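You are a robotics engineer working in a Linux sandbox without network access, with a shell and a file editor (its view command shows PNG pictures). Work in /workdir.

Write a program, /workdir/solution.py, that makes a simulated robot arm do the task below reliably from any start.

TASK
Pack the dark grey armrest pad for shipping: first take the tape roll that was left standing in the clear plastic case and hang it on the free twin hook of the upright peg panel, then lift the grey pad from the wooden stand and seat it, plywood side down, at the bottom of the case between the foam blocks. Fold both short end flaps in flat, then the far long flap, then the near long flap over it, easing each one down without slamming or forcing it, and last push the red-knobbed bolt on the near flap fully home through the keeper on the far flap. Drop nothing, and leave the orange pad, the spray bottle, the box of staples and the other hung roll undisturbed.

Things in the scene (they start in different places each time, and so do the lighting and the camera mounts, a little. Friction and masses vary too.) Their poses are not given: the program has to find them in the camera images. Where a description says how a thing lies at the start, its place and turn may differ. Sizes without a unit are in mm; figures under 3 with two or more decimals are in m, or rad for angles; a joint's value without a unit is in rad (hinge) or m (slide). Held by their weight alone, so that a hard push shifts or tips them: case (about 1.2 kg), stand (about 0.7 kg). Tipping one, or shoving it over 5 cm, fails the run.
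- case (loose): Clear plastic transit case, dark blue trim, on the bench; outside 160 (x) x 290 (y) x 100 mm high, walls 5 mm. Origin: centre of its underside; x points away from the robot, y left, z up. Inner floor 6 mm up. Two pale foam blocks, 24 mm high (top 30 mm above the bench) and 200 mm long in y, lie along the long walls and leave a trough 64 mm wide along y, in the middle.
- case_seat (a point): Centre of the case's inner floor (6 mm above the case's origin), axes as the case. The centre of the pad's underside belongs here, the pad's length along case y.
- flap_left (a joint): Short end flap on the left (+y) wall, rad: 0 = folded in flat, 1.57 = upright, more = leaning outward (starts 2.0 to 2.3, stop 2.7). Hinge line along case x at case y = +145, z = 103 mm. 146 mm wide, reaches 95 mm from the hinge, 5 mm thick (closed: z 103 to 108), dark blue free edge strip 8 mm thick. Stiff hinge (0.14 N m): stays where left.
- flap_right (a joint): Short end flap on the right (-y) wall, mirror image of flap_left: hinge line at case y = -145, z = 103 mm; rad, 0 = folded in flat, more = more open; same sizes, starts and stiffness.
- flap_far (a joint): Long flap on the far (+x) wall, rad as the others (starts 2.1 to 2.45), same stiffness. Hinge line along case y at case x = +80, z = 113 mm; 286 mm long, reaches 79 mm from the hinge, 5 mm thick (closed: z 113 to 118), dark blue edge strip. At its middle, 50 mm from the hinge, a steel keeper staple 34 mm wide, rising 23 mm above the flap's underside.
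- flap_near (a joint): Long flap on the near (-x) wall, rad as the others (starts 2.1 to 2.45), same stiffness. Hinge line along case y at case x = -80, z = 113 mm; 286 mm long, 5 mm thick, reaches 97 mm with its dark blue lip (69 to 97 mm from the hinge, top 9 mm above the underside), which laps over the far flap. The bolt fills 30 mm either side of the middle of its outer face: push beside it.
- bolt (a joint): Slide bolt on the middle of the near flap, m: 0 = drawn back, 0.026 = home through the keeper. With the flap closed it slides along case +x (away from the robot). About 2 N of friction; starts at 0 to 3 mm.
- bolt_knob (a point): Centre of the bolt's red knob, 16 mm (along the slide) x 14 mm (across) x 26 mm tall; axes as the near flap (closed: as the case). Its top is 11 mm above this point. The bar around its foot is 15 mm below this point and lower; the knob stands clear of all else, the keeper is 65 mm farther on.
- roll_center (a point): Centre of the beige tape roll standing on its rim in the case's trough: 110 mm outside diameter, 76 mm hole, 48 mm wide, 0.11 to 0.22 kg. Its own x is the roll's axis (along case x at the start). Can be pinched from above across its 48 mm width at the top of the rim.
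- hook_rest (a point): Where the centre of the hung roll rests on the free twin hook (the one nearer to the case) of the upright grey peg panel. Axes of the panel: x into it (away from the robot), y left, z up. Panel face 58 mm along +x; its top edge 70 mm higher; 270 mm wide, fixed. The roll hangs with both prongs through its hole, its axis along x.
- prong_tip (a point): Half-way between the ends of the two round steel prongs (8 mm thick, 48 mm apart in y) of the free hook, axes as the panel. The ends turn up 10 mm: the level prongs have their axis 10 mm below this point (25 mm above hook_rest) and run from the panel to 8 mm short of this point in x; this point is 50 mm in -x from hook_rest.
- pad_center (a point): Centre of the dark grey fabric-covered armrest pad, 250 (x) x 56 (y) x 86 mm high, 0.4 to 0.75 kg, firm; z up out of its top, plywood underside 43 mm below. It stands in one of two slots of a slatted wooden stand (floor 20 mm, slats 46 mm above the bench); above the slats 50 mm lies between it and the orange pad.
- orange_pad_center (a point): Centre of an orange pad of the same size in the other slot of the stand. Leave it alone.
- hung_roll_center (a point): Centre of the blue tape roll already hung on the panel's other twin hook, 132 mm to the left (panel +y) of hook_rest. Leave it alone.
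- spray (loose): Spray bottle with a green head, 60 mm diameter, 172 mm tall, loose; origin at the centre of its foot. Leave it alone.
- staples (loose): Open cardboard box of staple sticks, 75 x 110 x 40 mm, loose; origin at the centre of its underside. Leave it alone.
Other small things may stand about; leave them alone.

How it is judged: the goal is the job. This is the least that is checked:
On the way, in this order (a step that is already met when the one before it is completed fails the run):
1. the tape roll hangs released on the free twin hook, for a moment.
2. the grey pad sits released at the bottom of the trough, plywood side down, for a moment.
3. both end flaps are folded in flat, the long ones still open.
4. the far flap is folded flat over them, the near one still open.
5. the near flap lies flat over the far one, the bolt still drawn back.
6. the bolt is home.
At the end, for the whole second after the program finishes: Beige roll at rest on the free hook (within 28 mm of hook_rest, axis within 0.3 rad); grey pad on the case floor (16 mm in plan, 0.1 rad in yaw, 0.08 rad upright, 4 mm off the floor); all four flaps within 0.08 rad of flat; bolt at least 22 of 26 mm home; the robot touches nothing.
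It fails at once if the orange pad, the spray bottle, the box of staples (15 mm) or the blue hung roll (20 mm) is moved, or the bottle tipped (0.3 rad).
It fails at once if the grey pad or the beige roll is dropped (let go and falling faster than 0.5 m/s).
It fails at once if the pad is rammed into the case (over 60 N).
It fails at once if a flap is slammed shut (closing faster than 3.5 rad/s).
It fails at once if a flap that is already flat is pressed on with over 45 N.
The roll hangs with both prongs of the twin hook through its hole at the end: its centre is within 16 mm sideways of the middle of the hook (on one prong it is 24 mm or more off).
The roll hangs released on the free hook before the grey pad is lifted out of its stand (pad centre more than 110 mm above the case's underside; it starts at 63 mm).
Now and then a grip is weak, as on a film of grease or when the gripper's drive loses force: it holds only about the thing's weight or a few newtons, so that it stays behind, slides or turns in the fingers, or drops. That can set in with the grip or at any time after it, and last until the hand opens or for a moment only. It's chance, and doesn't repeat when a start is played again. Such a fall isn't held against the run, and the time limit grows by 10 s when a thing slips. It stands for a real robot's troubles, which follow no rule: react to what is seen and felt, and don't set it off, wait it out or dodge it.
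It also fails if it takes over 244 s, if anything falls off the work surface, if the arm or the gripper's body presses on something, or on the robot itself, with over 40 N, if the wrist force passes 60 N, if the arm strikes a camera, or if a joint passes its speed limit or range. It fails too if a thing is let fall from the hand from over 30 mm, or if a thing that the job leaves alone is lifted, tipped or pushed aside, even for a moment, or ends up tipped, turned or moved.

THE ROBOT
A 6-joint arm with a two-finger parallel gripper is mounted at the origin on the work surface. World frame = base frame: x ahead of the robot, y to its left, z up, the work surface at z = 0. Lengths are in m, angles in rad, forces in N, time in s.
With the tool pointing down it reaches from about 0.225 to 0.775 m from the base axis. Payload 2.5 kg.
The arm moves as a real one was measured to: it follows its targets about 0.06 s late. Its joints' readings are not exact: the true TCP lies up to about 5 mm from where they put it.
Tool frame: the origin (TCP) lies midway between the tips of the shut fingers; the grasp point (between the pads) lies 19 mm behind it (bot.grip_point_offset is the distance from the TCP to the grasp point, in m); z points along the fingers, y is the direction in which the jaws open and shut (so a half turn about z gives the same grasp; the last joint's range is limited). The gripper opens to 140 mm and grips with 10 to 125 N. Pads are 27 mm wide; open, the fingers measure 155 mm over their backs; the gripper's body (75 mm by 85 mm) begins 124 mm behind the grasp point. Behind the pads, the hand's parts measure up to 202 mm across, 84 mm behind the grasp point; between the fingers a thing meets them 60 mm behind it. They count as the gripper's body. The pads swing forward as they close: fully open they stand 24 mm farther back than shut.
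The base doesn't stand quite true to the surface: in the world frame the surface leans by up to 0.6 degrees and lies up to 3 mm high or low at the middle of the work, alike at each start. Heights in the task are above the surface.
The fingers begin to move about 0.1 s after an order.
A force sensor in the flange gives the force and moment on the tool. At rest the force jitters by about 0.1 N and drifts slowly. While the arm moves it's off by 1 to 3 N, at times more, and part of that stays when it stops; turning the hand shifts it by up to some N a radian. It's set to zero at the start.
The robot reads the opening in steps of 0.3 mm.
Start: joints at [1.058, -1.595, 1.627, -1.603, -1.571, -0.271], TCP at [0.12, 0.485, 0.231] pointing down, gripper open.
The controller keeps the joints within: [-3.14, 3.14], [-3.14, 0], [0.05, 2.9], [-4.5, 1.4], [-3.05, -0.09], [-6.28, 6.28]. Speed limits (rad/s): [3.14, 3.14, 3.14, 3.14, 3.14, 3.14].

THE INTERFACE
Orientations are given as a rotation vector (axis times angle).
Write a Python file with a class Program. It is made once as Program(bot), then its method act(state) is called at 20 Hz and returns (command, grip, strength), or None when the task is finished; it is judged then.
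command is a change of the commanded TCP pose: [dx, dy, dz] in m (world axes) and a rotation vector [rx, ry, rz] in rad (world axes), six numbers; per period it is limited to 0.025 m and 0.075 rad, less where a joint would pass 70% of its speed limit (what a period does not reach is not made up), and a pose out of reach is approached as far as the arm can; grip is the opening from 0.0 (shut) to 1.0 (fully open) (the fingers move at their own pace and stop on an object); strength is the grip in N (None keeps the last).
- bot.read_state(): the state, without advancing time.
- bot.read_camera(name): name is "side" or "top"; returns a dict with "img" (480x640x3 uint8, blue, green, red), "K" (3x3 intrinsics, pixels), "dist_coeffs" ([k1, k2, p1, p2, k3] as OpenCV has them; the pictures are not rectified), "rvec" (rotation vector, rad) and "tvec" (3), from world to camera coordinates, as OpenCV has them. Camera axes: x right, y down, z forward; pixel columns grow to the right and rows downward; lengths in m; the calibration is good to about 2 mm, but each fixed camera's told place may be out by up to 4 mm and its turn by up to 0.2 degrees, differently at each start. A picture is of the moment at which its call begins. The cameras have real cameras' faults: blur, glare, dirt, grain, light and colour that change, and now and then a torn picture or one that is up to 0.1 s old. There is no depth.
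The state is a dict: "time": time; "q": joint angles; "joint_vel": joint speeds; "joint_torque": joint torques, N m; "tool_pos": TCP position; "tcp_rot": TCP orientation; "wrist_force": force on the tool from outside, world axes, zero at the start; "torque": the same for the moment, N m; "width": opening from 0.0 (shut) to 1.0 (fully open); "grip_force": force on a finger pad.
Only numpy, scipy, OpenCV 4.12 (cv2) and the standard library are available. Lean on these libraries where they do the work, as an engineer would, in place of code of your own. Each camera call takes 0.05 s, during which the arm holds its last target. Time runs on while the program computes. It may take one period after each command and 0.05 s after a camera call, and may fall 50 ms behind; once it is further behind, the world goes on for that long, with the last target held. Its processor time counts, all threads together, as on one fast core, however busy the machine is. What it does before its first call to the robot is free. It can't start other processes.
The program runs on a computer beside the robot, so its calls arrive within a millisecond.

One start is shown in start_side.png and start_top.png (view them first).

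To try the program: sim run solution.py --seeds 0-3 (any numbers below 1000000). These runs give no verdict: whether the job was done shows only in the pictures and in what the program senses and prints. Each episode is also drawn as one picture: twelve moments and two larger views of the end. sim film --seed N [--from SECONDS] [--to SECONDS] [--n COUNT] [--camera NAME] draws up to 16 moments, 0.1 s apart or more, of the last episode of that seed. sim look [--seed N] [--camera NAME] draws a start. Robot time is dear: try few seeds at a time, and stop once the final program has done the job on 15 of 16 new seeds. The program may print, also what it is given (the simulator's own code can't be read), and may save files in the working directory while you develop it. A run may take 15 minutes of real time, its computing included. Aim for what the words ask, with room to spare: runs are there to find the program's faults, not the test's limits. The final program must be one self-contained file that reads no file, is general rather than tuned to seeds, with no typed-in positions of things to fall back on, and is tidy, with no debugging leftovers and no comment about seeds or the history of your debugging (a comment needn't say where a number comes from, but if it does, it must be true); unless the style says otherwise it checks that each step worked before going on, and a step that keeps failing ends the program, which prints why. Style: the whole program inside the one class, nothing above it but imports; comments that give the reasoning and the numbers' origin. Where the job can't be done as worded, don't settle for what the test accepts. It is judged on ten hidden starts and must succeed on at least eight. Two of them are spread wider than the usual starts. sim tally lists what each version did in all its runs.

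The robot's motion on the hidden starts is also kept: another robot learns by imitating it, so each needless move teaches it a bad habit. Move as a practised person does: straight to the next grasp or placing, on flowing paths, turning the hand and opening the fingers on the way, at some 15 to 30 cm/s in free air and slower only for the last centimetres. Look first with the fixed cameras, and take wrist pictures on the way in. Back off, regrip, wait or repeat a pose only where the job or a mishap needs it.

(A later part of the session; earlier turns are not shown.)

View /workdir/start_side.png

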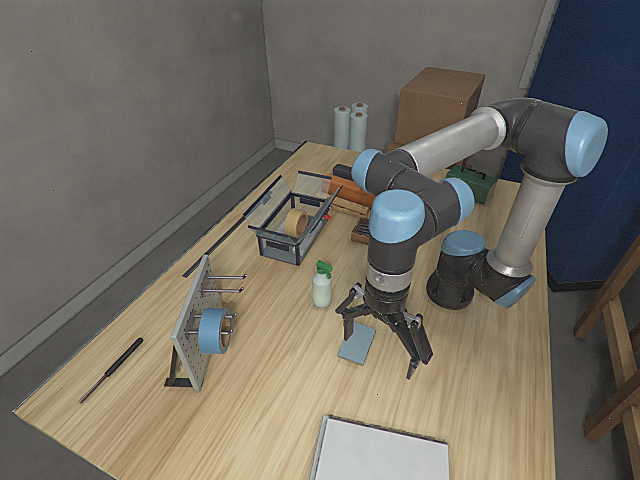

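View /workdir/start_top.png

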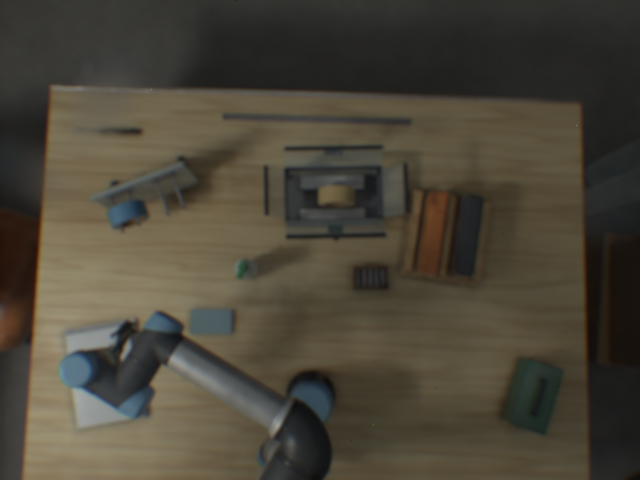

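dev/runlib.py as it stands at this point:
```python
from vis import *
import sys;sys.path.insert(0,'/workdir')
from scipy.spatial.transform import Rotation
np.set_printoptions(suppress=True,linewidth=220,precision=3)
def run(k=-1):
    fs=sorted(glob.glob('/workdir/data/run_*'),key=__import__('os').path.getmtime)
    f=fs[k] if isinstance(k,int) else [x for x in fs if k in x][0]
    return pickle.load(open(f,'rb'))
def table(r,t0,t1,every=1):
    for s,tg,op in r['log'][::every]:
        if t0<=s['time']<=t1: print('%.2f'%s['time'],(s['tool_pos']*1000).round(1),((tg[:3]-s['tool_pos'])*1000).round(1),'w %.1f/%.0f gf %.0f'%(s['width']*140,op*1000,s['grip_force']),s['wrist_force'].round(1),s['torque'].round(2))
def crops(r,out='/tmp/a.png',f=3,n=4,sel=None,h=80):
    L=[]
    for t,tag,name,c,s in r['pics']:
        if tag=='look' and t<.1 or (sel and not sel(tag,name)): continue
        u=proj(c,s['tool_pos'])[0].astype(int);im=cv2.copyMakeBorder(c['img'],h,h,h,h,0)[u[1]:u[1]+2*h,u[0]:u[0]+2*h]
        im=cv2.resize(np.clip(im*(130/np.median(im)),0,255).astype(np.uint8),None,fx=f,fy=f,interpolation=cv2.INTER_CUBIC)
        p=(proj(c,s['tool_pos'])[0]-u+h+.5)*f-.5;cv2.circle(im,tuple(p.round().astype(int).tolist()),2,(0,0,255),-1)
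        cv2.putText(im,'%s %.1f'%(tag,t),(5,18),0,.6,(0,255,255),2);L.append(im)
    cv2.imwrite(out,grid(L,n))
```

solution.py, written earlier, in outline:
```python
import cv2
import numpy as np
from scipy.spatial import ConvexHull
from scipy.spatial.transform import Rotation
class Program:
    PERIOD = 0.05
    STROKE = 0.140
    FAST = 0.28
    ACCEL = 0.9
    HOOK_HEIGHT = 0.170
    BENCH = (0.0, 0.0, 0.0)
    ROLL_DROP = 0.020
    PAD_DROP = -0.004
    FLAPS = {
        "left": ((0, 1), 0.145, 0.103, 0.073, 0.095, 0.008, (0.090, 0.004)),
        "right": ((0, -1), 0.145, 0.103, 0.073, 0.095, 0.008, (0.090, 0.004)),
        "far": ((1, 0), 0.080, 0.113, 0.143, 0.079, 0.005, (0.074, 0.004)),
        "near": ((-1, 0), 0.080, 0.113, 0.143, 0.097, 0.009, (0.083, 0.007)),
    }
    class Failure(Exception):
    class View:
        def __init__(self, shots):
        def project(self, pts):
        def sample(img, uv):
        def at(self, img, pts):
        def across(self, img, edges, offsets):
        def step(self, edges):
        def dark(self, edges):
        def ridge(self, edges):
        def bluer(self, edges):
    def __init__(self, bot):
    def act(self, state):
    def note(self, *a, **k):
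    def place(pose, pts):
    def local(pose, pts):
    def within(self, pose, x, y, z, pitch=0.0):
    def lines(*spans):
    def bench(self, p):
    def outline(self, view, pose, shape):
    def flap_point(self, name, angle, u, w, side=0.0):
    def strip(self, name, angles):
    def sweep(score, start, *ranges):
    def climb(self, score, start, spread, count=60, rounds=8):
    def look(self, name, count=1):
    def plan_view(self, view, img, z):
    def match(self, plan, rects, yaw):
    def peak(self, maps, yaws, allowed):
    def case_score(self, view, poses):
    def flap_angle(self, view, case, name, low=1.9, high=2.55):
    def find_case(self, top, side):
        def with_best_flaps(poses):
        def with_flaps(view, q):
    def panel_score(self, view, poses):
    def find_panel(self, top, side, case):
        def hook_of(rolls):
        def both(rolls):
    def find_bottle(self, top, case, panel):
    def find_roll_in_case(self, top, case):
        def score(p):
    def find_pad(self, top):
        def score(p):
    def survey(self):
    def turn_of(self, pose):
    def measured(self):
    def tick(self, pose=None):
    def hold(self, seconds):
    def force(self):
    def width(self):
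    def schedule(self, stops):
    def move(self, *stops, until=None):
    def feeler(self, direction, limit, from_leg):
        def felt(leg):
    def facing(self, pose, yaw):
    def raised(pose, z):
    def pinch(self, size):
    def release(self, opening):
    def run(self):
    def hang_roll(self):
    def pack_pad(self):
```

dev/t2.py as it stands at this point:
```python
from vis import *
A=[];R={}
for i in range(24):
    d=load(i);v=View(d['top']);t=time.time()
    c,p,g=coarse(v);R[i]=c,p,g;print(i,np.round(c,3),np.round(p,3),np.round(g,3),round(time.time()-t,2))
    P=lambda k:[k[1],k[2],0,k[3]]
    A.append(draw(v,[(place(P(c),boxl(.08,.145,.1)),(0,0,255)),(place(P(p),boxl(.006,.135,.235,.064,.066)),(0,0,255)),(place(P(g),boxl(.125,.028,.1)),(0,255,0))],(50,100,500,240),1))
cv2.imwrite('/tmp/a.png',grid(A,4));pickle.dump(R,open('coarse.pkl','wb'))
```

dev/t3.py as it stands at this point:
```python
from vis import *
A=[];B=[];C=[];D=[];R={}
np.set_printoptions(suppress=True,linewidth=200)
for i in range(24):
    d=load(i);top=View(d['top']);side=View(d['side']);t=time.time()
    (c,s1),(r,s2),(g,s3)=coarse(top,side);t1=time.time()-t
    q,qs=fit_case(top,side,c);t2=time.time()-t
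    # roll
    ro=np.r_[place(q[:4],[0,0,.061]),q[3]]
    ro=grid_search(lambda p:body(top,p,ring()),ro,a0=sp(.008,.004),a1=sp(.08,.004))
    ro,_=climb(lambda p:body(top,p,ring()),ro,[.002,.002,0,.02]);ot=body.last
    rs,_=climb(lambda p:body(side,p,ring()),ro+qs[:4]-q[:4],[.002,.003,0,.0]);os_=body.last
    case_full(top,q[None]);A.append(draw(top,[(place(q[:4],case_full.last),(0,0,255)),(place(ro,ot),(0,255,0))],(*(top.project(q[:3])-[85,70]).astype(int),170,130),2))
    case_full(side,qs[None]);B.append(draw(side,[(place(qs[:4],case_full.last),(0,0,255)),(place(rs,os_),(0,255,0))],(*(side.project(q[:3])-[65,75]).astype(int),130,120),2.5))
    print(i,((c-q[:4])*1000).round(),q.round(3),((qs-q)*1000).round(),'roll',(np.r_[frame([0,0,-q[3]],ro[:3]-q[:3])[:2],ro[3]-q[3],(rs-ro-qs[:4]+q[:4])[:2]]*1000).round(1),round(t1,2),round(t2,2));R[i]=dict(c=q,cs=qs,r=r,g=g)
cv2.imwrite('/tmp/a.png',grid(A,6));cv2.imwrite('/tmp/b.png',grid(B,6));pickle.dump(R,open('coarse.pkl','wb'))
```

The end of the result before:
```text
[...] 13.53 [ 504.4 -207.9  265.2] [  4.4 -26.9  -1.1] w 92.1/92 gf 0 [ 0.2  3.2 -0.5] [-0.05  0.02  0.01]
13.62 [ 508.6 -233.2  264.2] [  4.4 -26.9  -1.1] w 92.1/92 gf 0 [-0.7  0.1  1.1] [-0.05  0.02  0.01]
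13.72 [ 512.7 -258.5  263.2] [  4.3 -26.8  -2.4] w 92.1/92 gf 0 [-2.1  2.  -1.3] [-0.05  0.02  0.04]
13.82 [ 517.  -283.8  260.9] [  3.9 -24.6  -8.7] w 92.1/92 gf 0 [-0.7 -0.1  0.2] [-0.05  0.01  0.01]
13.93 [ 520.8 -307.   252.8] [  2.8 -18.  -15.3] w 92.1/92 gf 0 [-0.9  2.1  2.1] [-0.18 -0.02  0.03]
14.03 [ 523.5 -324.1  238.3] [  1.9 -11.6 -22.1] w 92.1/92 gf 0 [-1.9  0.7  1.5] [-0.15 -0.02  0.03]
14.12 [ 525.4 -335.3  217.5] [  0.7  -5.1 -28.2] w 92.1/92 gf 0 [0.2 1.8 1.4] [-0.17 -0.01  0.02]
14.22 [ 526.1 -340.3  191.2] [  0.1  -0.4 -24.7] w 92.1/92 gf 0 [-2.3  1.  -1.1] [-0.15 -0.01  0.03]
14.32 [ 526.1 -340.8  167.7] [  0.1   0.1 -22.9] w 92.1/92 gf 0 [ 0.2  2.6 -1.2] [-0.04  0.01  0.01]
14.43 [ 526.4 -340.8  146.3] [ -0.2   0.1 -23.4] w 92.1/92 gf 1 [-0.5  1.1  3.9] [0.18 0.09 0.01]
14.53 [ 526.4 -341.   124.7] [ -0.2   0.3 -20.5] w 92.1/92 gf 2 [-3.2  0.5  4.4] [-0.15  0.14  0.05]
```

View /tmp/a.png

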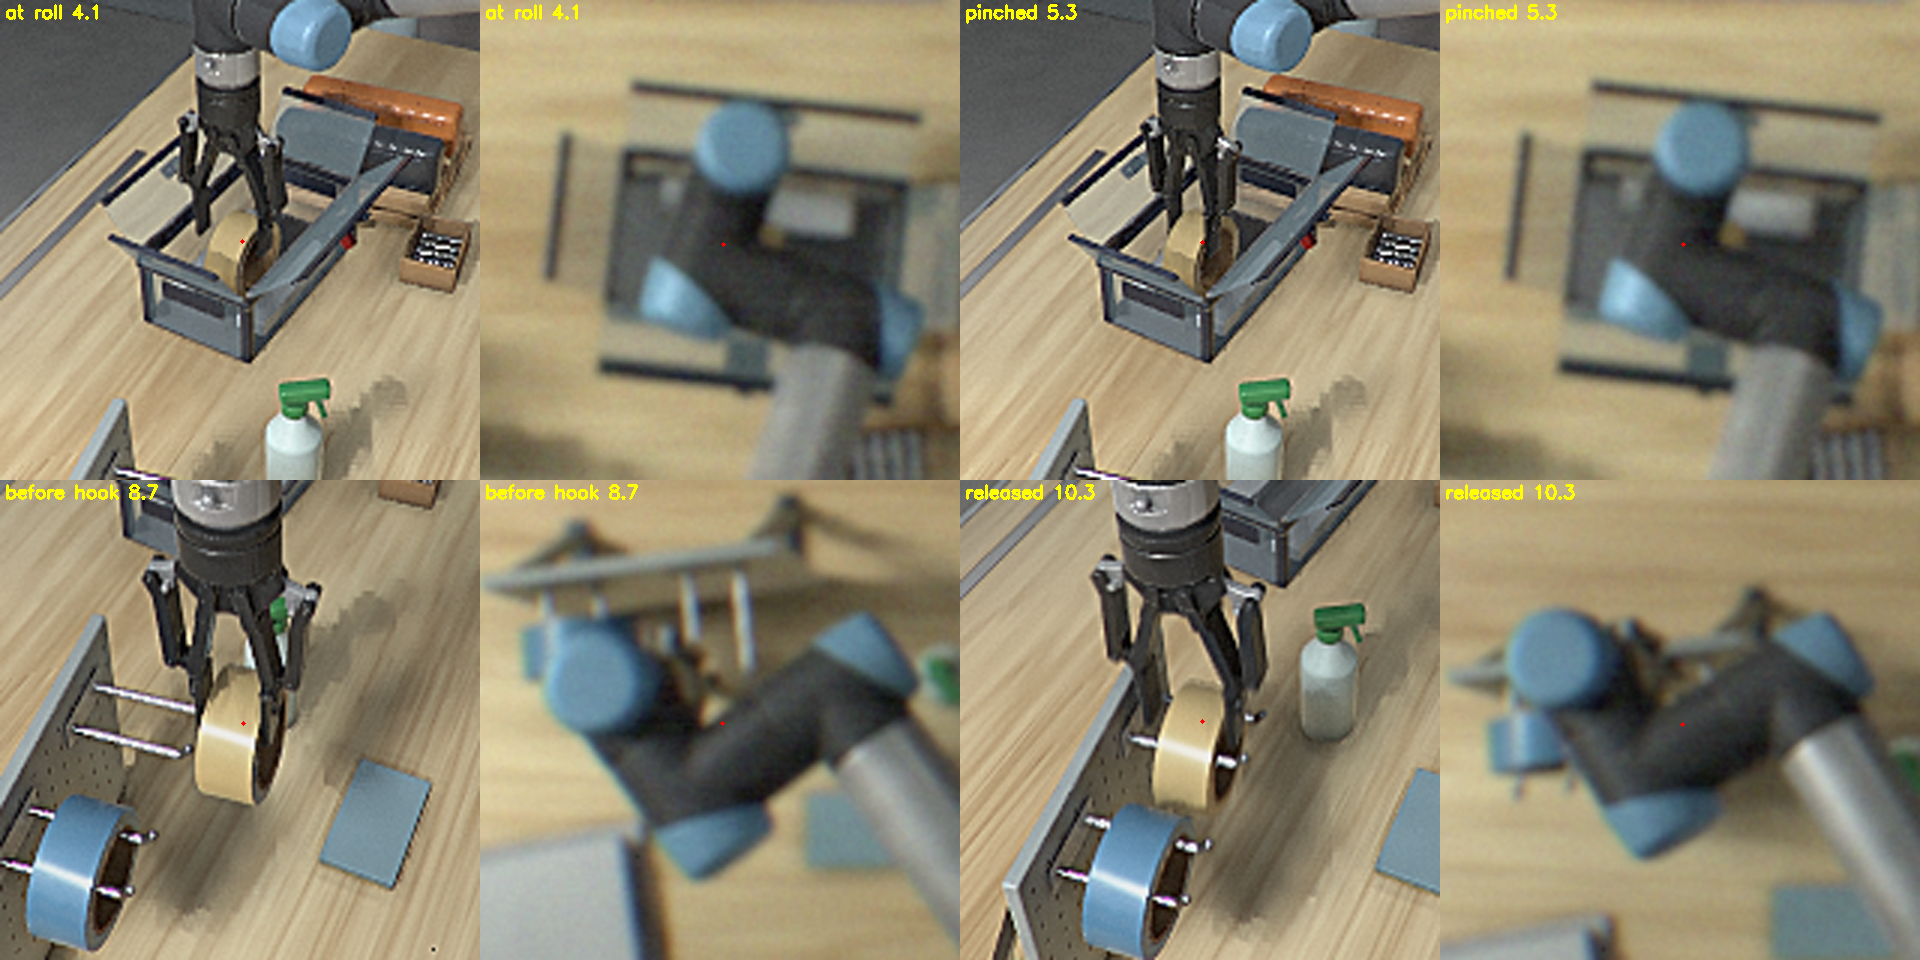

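```bash
cd /workdir/dev; cat > t7.py <<'E'
from runlib import *
from solution import Program
p=Program(None)
def capfit(v,tcp,L,rad=.038):
    a=np.linspace(0,2*np.pi,17)
    c=np.r_[tcp+[0,0,L],0,0,0]
    def sc(q):
        ring=np.c_[np.cos(a),np.sin(a),0*a]; e=np.repeat(ring,2,0)[1:-1][::-1]
        pts=q[:,None,:3]+e*q[:,None,3:4]
        (o,i),ln=v.across(v.colour,pts,(1.,-1.)); return np.abs((i-o)[...,1]).sum(-1)
    q=np.r_[c[:3],rad]
    q=p.sweep(sc,q,(0,.03,.003),(1,.03,.003)); q=p.climb(sc,q,[.002,.002,0,.002]); return q
if __name__=='__main__':
  O=[];A=[]
  for i in range(24):
    d=load(i);v=Program.View(d['top']);t=d['state']['tool_pos'];q=capfit(v,t,.385);O.append(np.r_[q[:2]-t[:2],q[3]]*1000)
    if i<6:
        a=np.linspace(0,2*np.pi,17);e=np.repeat(np.c_[np.cos(a),np.sin(a),0*a],2,0)[1:-1]
        A.append(draw(v,[(q[:3]+e*q[3],(0,0,255))],(*(v.project(q[:3])-30).astype(int),60,60),5))
  print(np.mean(O,0),np.std(O,0))
  r=run()
  for t,tag,n,c,s in r['pics']:
    if n=='top':
        v=Program.View([c]);q=capfit(v,s['tool_pos'],.385);print(tag,s['tool_pos'],np.r_[q[:2]-s['tool_pos'][:2],q[3]]*1000)
        A.append(draw(v,[(q[:3]+e*q[3],(0,0,255))],(*(v.project(q[:3])-30).astype(int),60,60),5))
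  print([(f[1]-f[0])[:4]*1000 for f in r['fits'].values()])
  cv2.imwrite('/tmp/a.png',grid(A,6))
  q=d['state']['q']
  def dh(t,d,a,al): c,s=np.cos(t),np.sin(t);ca,sa=np.cos(al),np.sin(al);return np.array([[c,-s*ca,s*sa,a*c],[s,c*ca,-c*sa,a*s],[0,sa,ca,d],[0,0,0,1]])
  T=np.eye(4)
  for k,(dd,aa,al) in enumerate([(.1625,0,np.pi/2),(0,-.425,0),(0,-.3922,0),(.1333,0,np.pi/2),(.0997,0,-np.pi/2),(.0996,0,0)]): T=T@dh(q[k],dd,aa,al);print(T[:3,3])
  print(d['state']['tool_pos'])
  c=load(0)['side'][0];im=cv2.resize(c['img'][180:300,350:470],None,fx=7,fy=7,interpolation=cv2.INTER_CUBIC)
  for L in np.arange(.23,.42,.02):
      u=(proj(c,d['state']['tool_pos']+[0,0,L])[0]-[350,180]+.5)*7;cv2.circle(im,tuple(u.astype(int).tolist()),3,(0,0,255),-1);cv2.putText(im,'%.2f'%L,tuple(u.astype(int).tolist()),0,.5,(0,0,255))
  cv2.imwrite('/tmp/b.png',im)
E
python3 t7.py; python3 -c "
from runlib import *
r=run();table(r,4.6,5.2);table(r,9.8,10.3);table(r,14.4,16)"
```

View /tmp/a.png

View /tmp/b.png

```text
[-0.639  2.741 36.256] [3.009 2.685 1.834]
look [0.12  0.485 0.231] [ 2.443 -0.649 39.544]
look [0.12  0.485 0.231] [ 4.445  4.669 35.241]
look [0.12  0.485 0.231] [ 4.217  4.65  35.13 ]
at roll [ 0.572 -0.06   0.083] [ 4.117  4.154 38.115]
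pinched [ 0.572 -0.06   0.081] [ 3.564  5.245 37.97 ]
before hook [0.313 0.415 0.221] [ 3.849  4.529 34.444]
released [0.4   0.427 0.206] [ 6.722  4.802 34.468]
[array([0.437, 9.179, 0.   , 0.27 ]), array([0.358, 2.373, 0.   , 9.523])]
[0.    0.    0.163]
[0.005 0.009 0.587]
[-0.187 -0.333  0.575]
[-0.071 -0.398  0.575]
[-0.12  -0.485  0.575]
[-0.12  -0.485  0.475]
[0.12  0.485 0.231]
4.62 [572.2 -59.7  81. ] [-0. -0. -0.] w 70.1/61 gf 0 [ 0.7 -0.1  0.9] [-0.03  0.01 -0.01]
4.67 [572.2 -59.7  81. ] [-0. -0.  0.] w 67.1/58 gf 0 [ 0.5 -0.3  1.2] [-0.01  0.    0.01]
4.72 [572.2 -59.6  81. ] [-0. -0.  0.] w 64.1/55 gf 0 [ 0.7 -0.3  1.2] [-0.02 -0.   -0.01]
4.78 [572.2 -59.7  81. ] [-0.  0.  0.] w 61.1/52 gf 0 [ 1.1 -0.2  1.1] [-0.02  0.   -0.  ]
4.83 [572.1 -59.7  81. ] [ 0.  0. -0.] w 58.1/49 gf 0 [0.2 0.  1.4] [ 0.    0.18 -0.01]
4.88 [572.1 -59.7  81. ] [ 0. -0. -0.] w 55.1/46 gf 0 [ 0.6 -0.5  1.9] [-0.01  0.19 -0.  ]
4.92 [572.1 -59.7  81. ] [0. 0. 0.] w 52.1/43 gf 0 [ 0.2 -0.4  1.9] [-0.    0.22 -0.01]
4.97 [572.1 -59.7  81. ] [ 0.  0. -0.] w 49.0/40 gf 0 [ 0.1 -0.4  1.3] [-0.01  0.18 -0.01]
5.03 [572.1 -59.7  81.2] [-0.3  0.1 -0.2] w 47.1/37 gf 31 [-1.5  0.3  4.9] [ 0.13  0.97 -0.03]
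5.08 [572.1 -59.7  81.2] [-0.5  0.1 -0.2] w 46.9/34 gf 39 [-1.1  0.6  4.6] [ 0.12  0.72 -0.01]
5.12 [571.9 -59.6  81.2] [-0.3  0.  -0.2] w 46.9/0 gf 39 [ 0.5 -0.1  2.9] [0.04 0.13 0.01]
5.17 [571.8 -59.6  81.2] [-0.2  0.  -0.2] w 46.9/0 gf 39 [1.  0.2 2.1] [-0.01 -0.21  0.  ]
9.82 [396.8 427.1 216.3] [ 2.9  0.4 -7.1] w 46.9/0 gf 40 [ 1.5 -0.3 -1.4] [ 0.02 -0.17  0.01]
9.88 [399.  427.3 213.3] [ 0.7  0.1 -7.2] w 46.9/0 gf 40 [ 0.9  0.4 -2.4] [ 0.02 -0.17  0.01]
9.93 [399.7 427.4 209.6] [ 0.   0.1 -6.5] w 46.9/0 gf 40 [-0.4 -0.9 -2.2] [ 0.02 -0.08 -0.  ]
9.97 [399.7 427.4 206.2] [ 0.   0.1 -2.4] w 46.9/0 gf 40 [ 1.  -1.3 -0.3] [0.14 0.01 0.03]
10.03 [399.7 427.8 204. ] [ 0.  -0.4  1.5] w 46.9/0 gf 40 [-0.6  5.6  2.9] [1.63 0.04 0.07]
10.07 [399.5 428.  203.9] [ 0.2 -0.6  2.3] w 46.9/0 gf 39 [-0.3  4.8 -1.7] [1.61 0.13 0.09]
10.12 [399.5 427.8 205. ] [ 0.2 -0.4  1.2] w 46.9/68 gf 40 [ 0.3  1.3 -1.4] [0.61 0.13 0.03]
10.18 [399.6 427.6 205.9] [ 0.1 -0.2  0.3] w 46.9/68 gf 40 [ 0.3  0.8 -1.3] [0.19 0.03 0.02]
10.22 [399.7 427.5 206.1] [ 0.  -0.1  0.1] w 46.9/68 gf 40 [ 0.5  0.4 -1.9] [0.2  0.02 0.01]
10.28 [399.7 427.4 206.2] [ 0.  -0.   0.1] w 56.7/68 gf 0 [ 0.4  0.  -0.8] [ 0.    0.02 -0.  ]
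14.43 [ 526.4 -340.8  146.3] [ -0.2   0.1 -23.4] w 92.1/92 gf 1 [-0.5  1.1  3.9] [0.18 0.09 0.01]
14.47 [ 526.4 -340.9  135.5] [ -0.2   0.2 -23. ] w 92.1/92 gf 2 [-1.7  0.8  5.4] [0.07 0.11 0.01]
14.53 [ 526.4 -341.   124.7] [ -0.2   0.3 -20.5] w 92.1/92 gf 2 [-3.2  0.5  4.4] [-0.15  0.14  0.05]
14.57 [ 526.7 -341.9  115.9] [ -0.5   1.2 -11.7] w 92.1/92 gf 35 [-26.5 -15.1  87. ] [-2.47  8.14  1.07]
```

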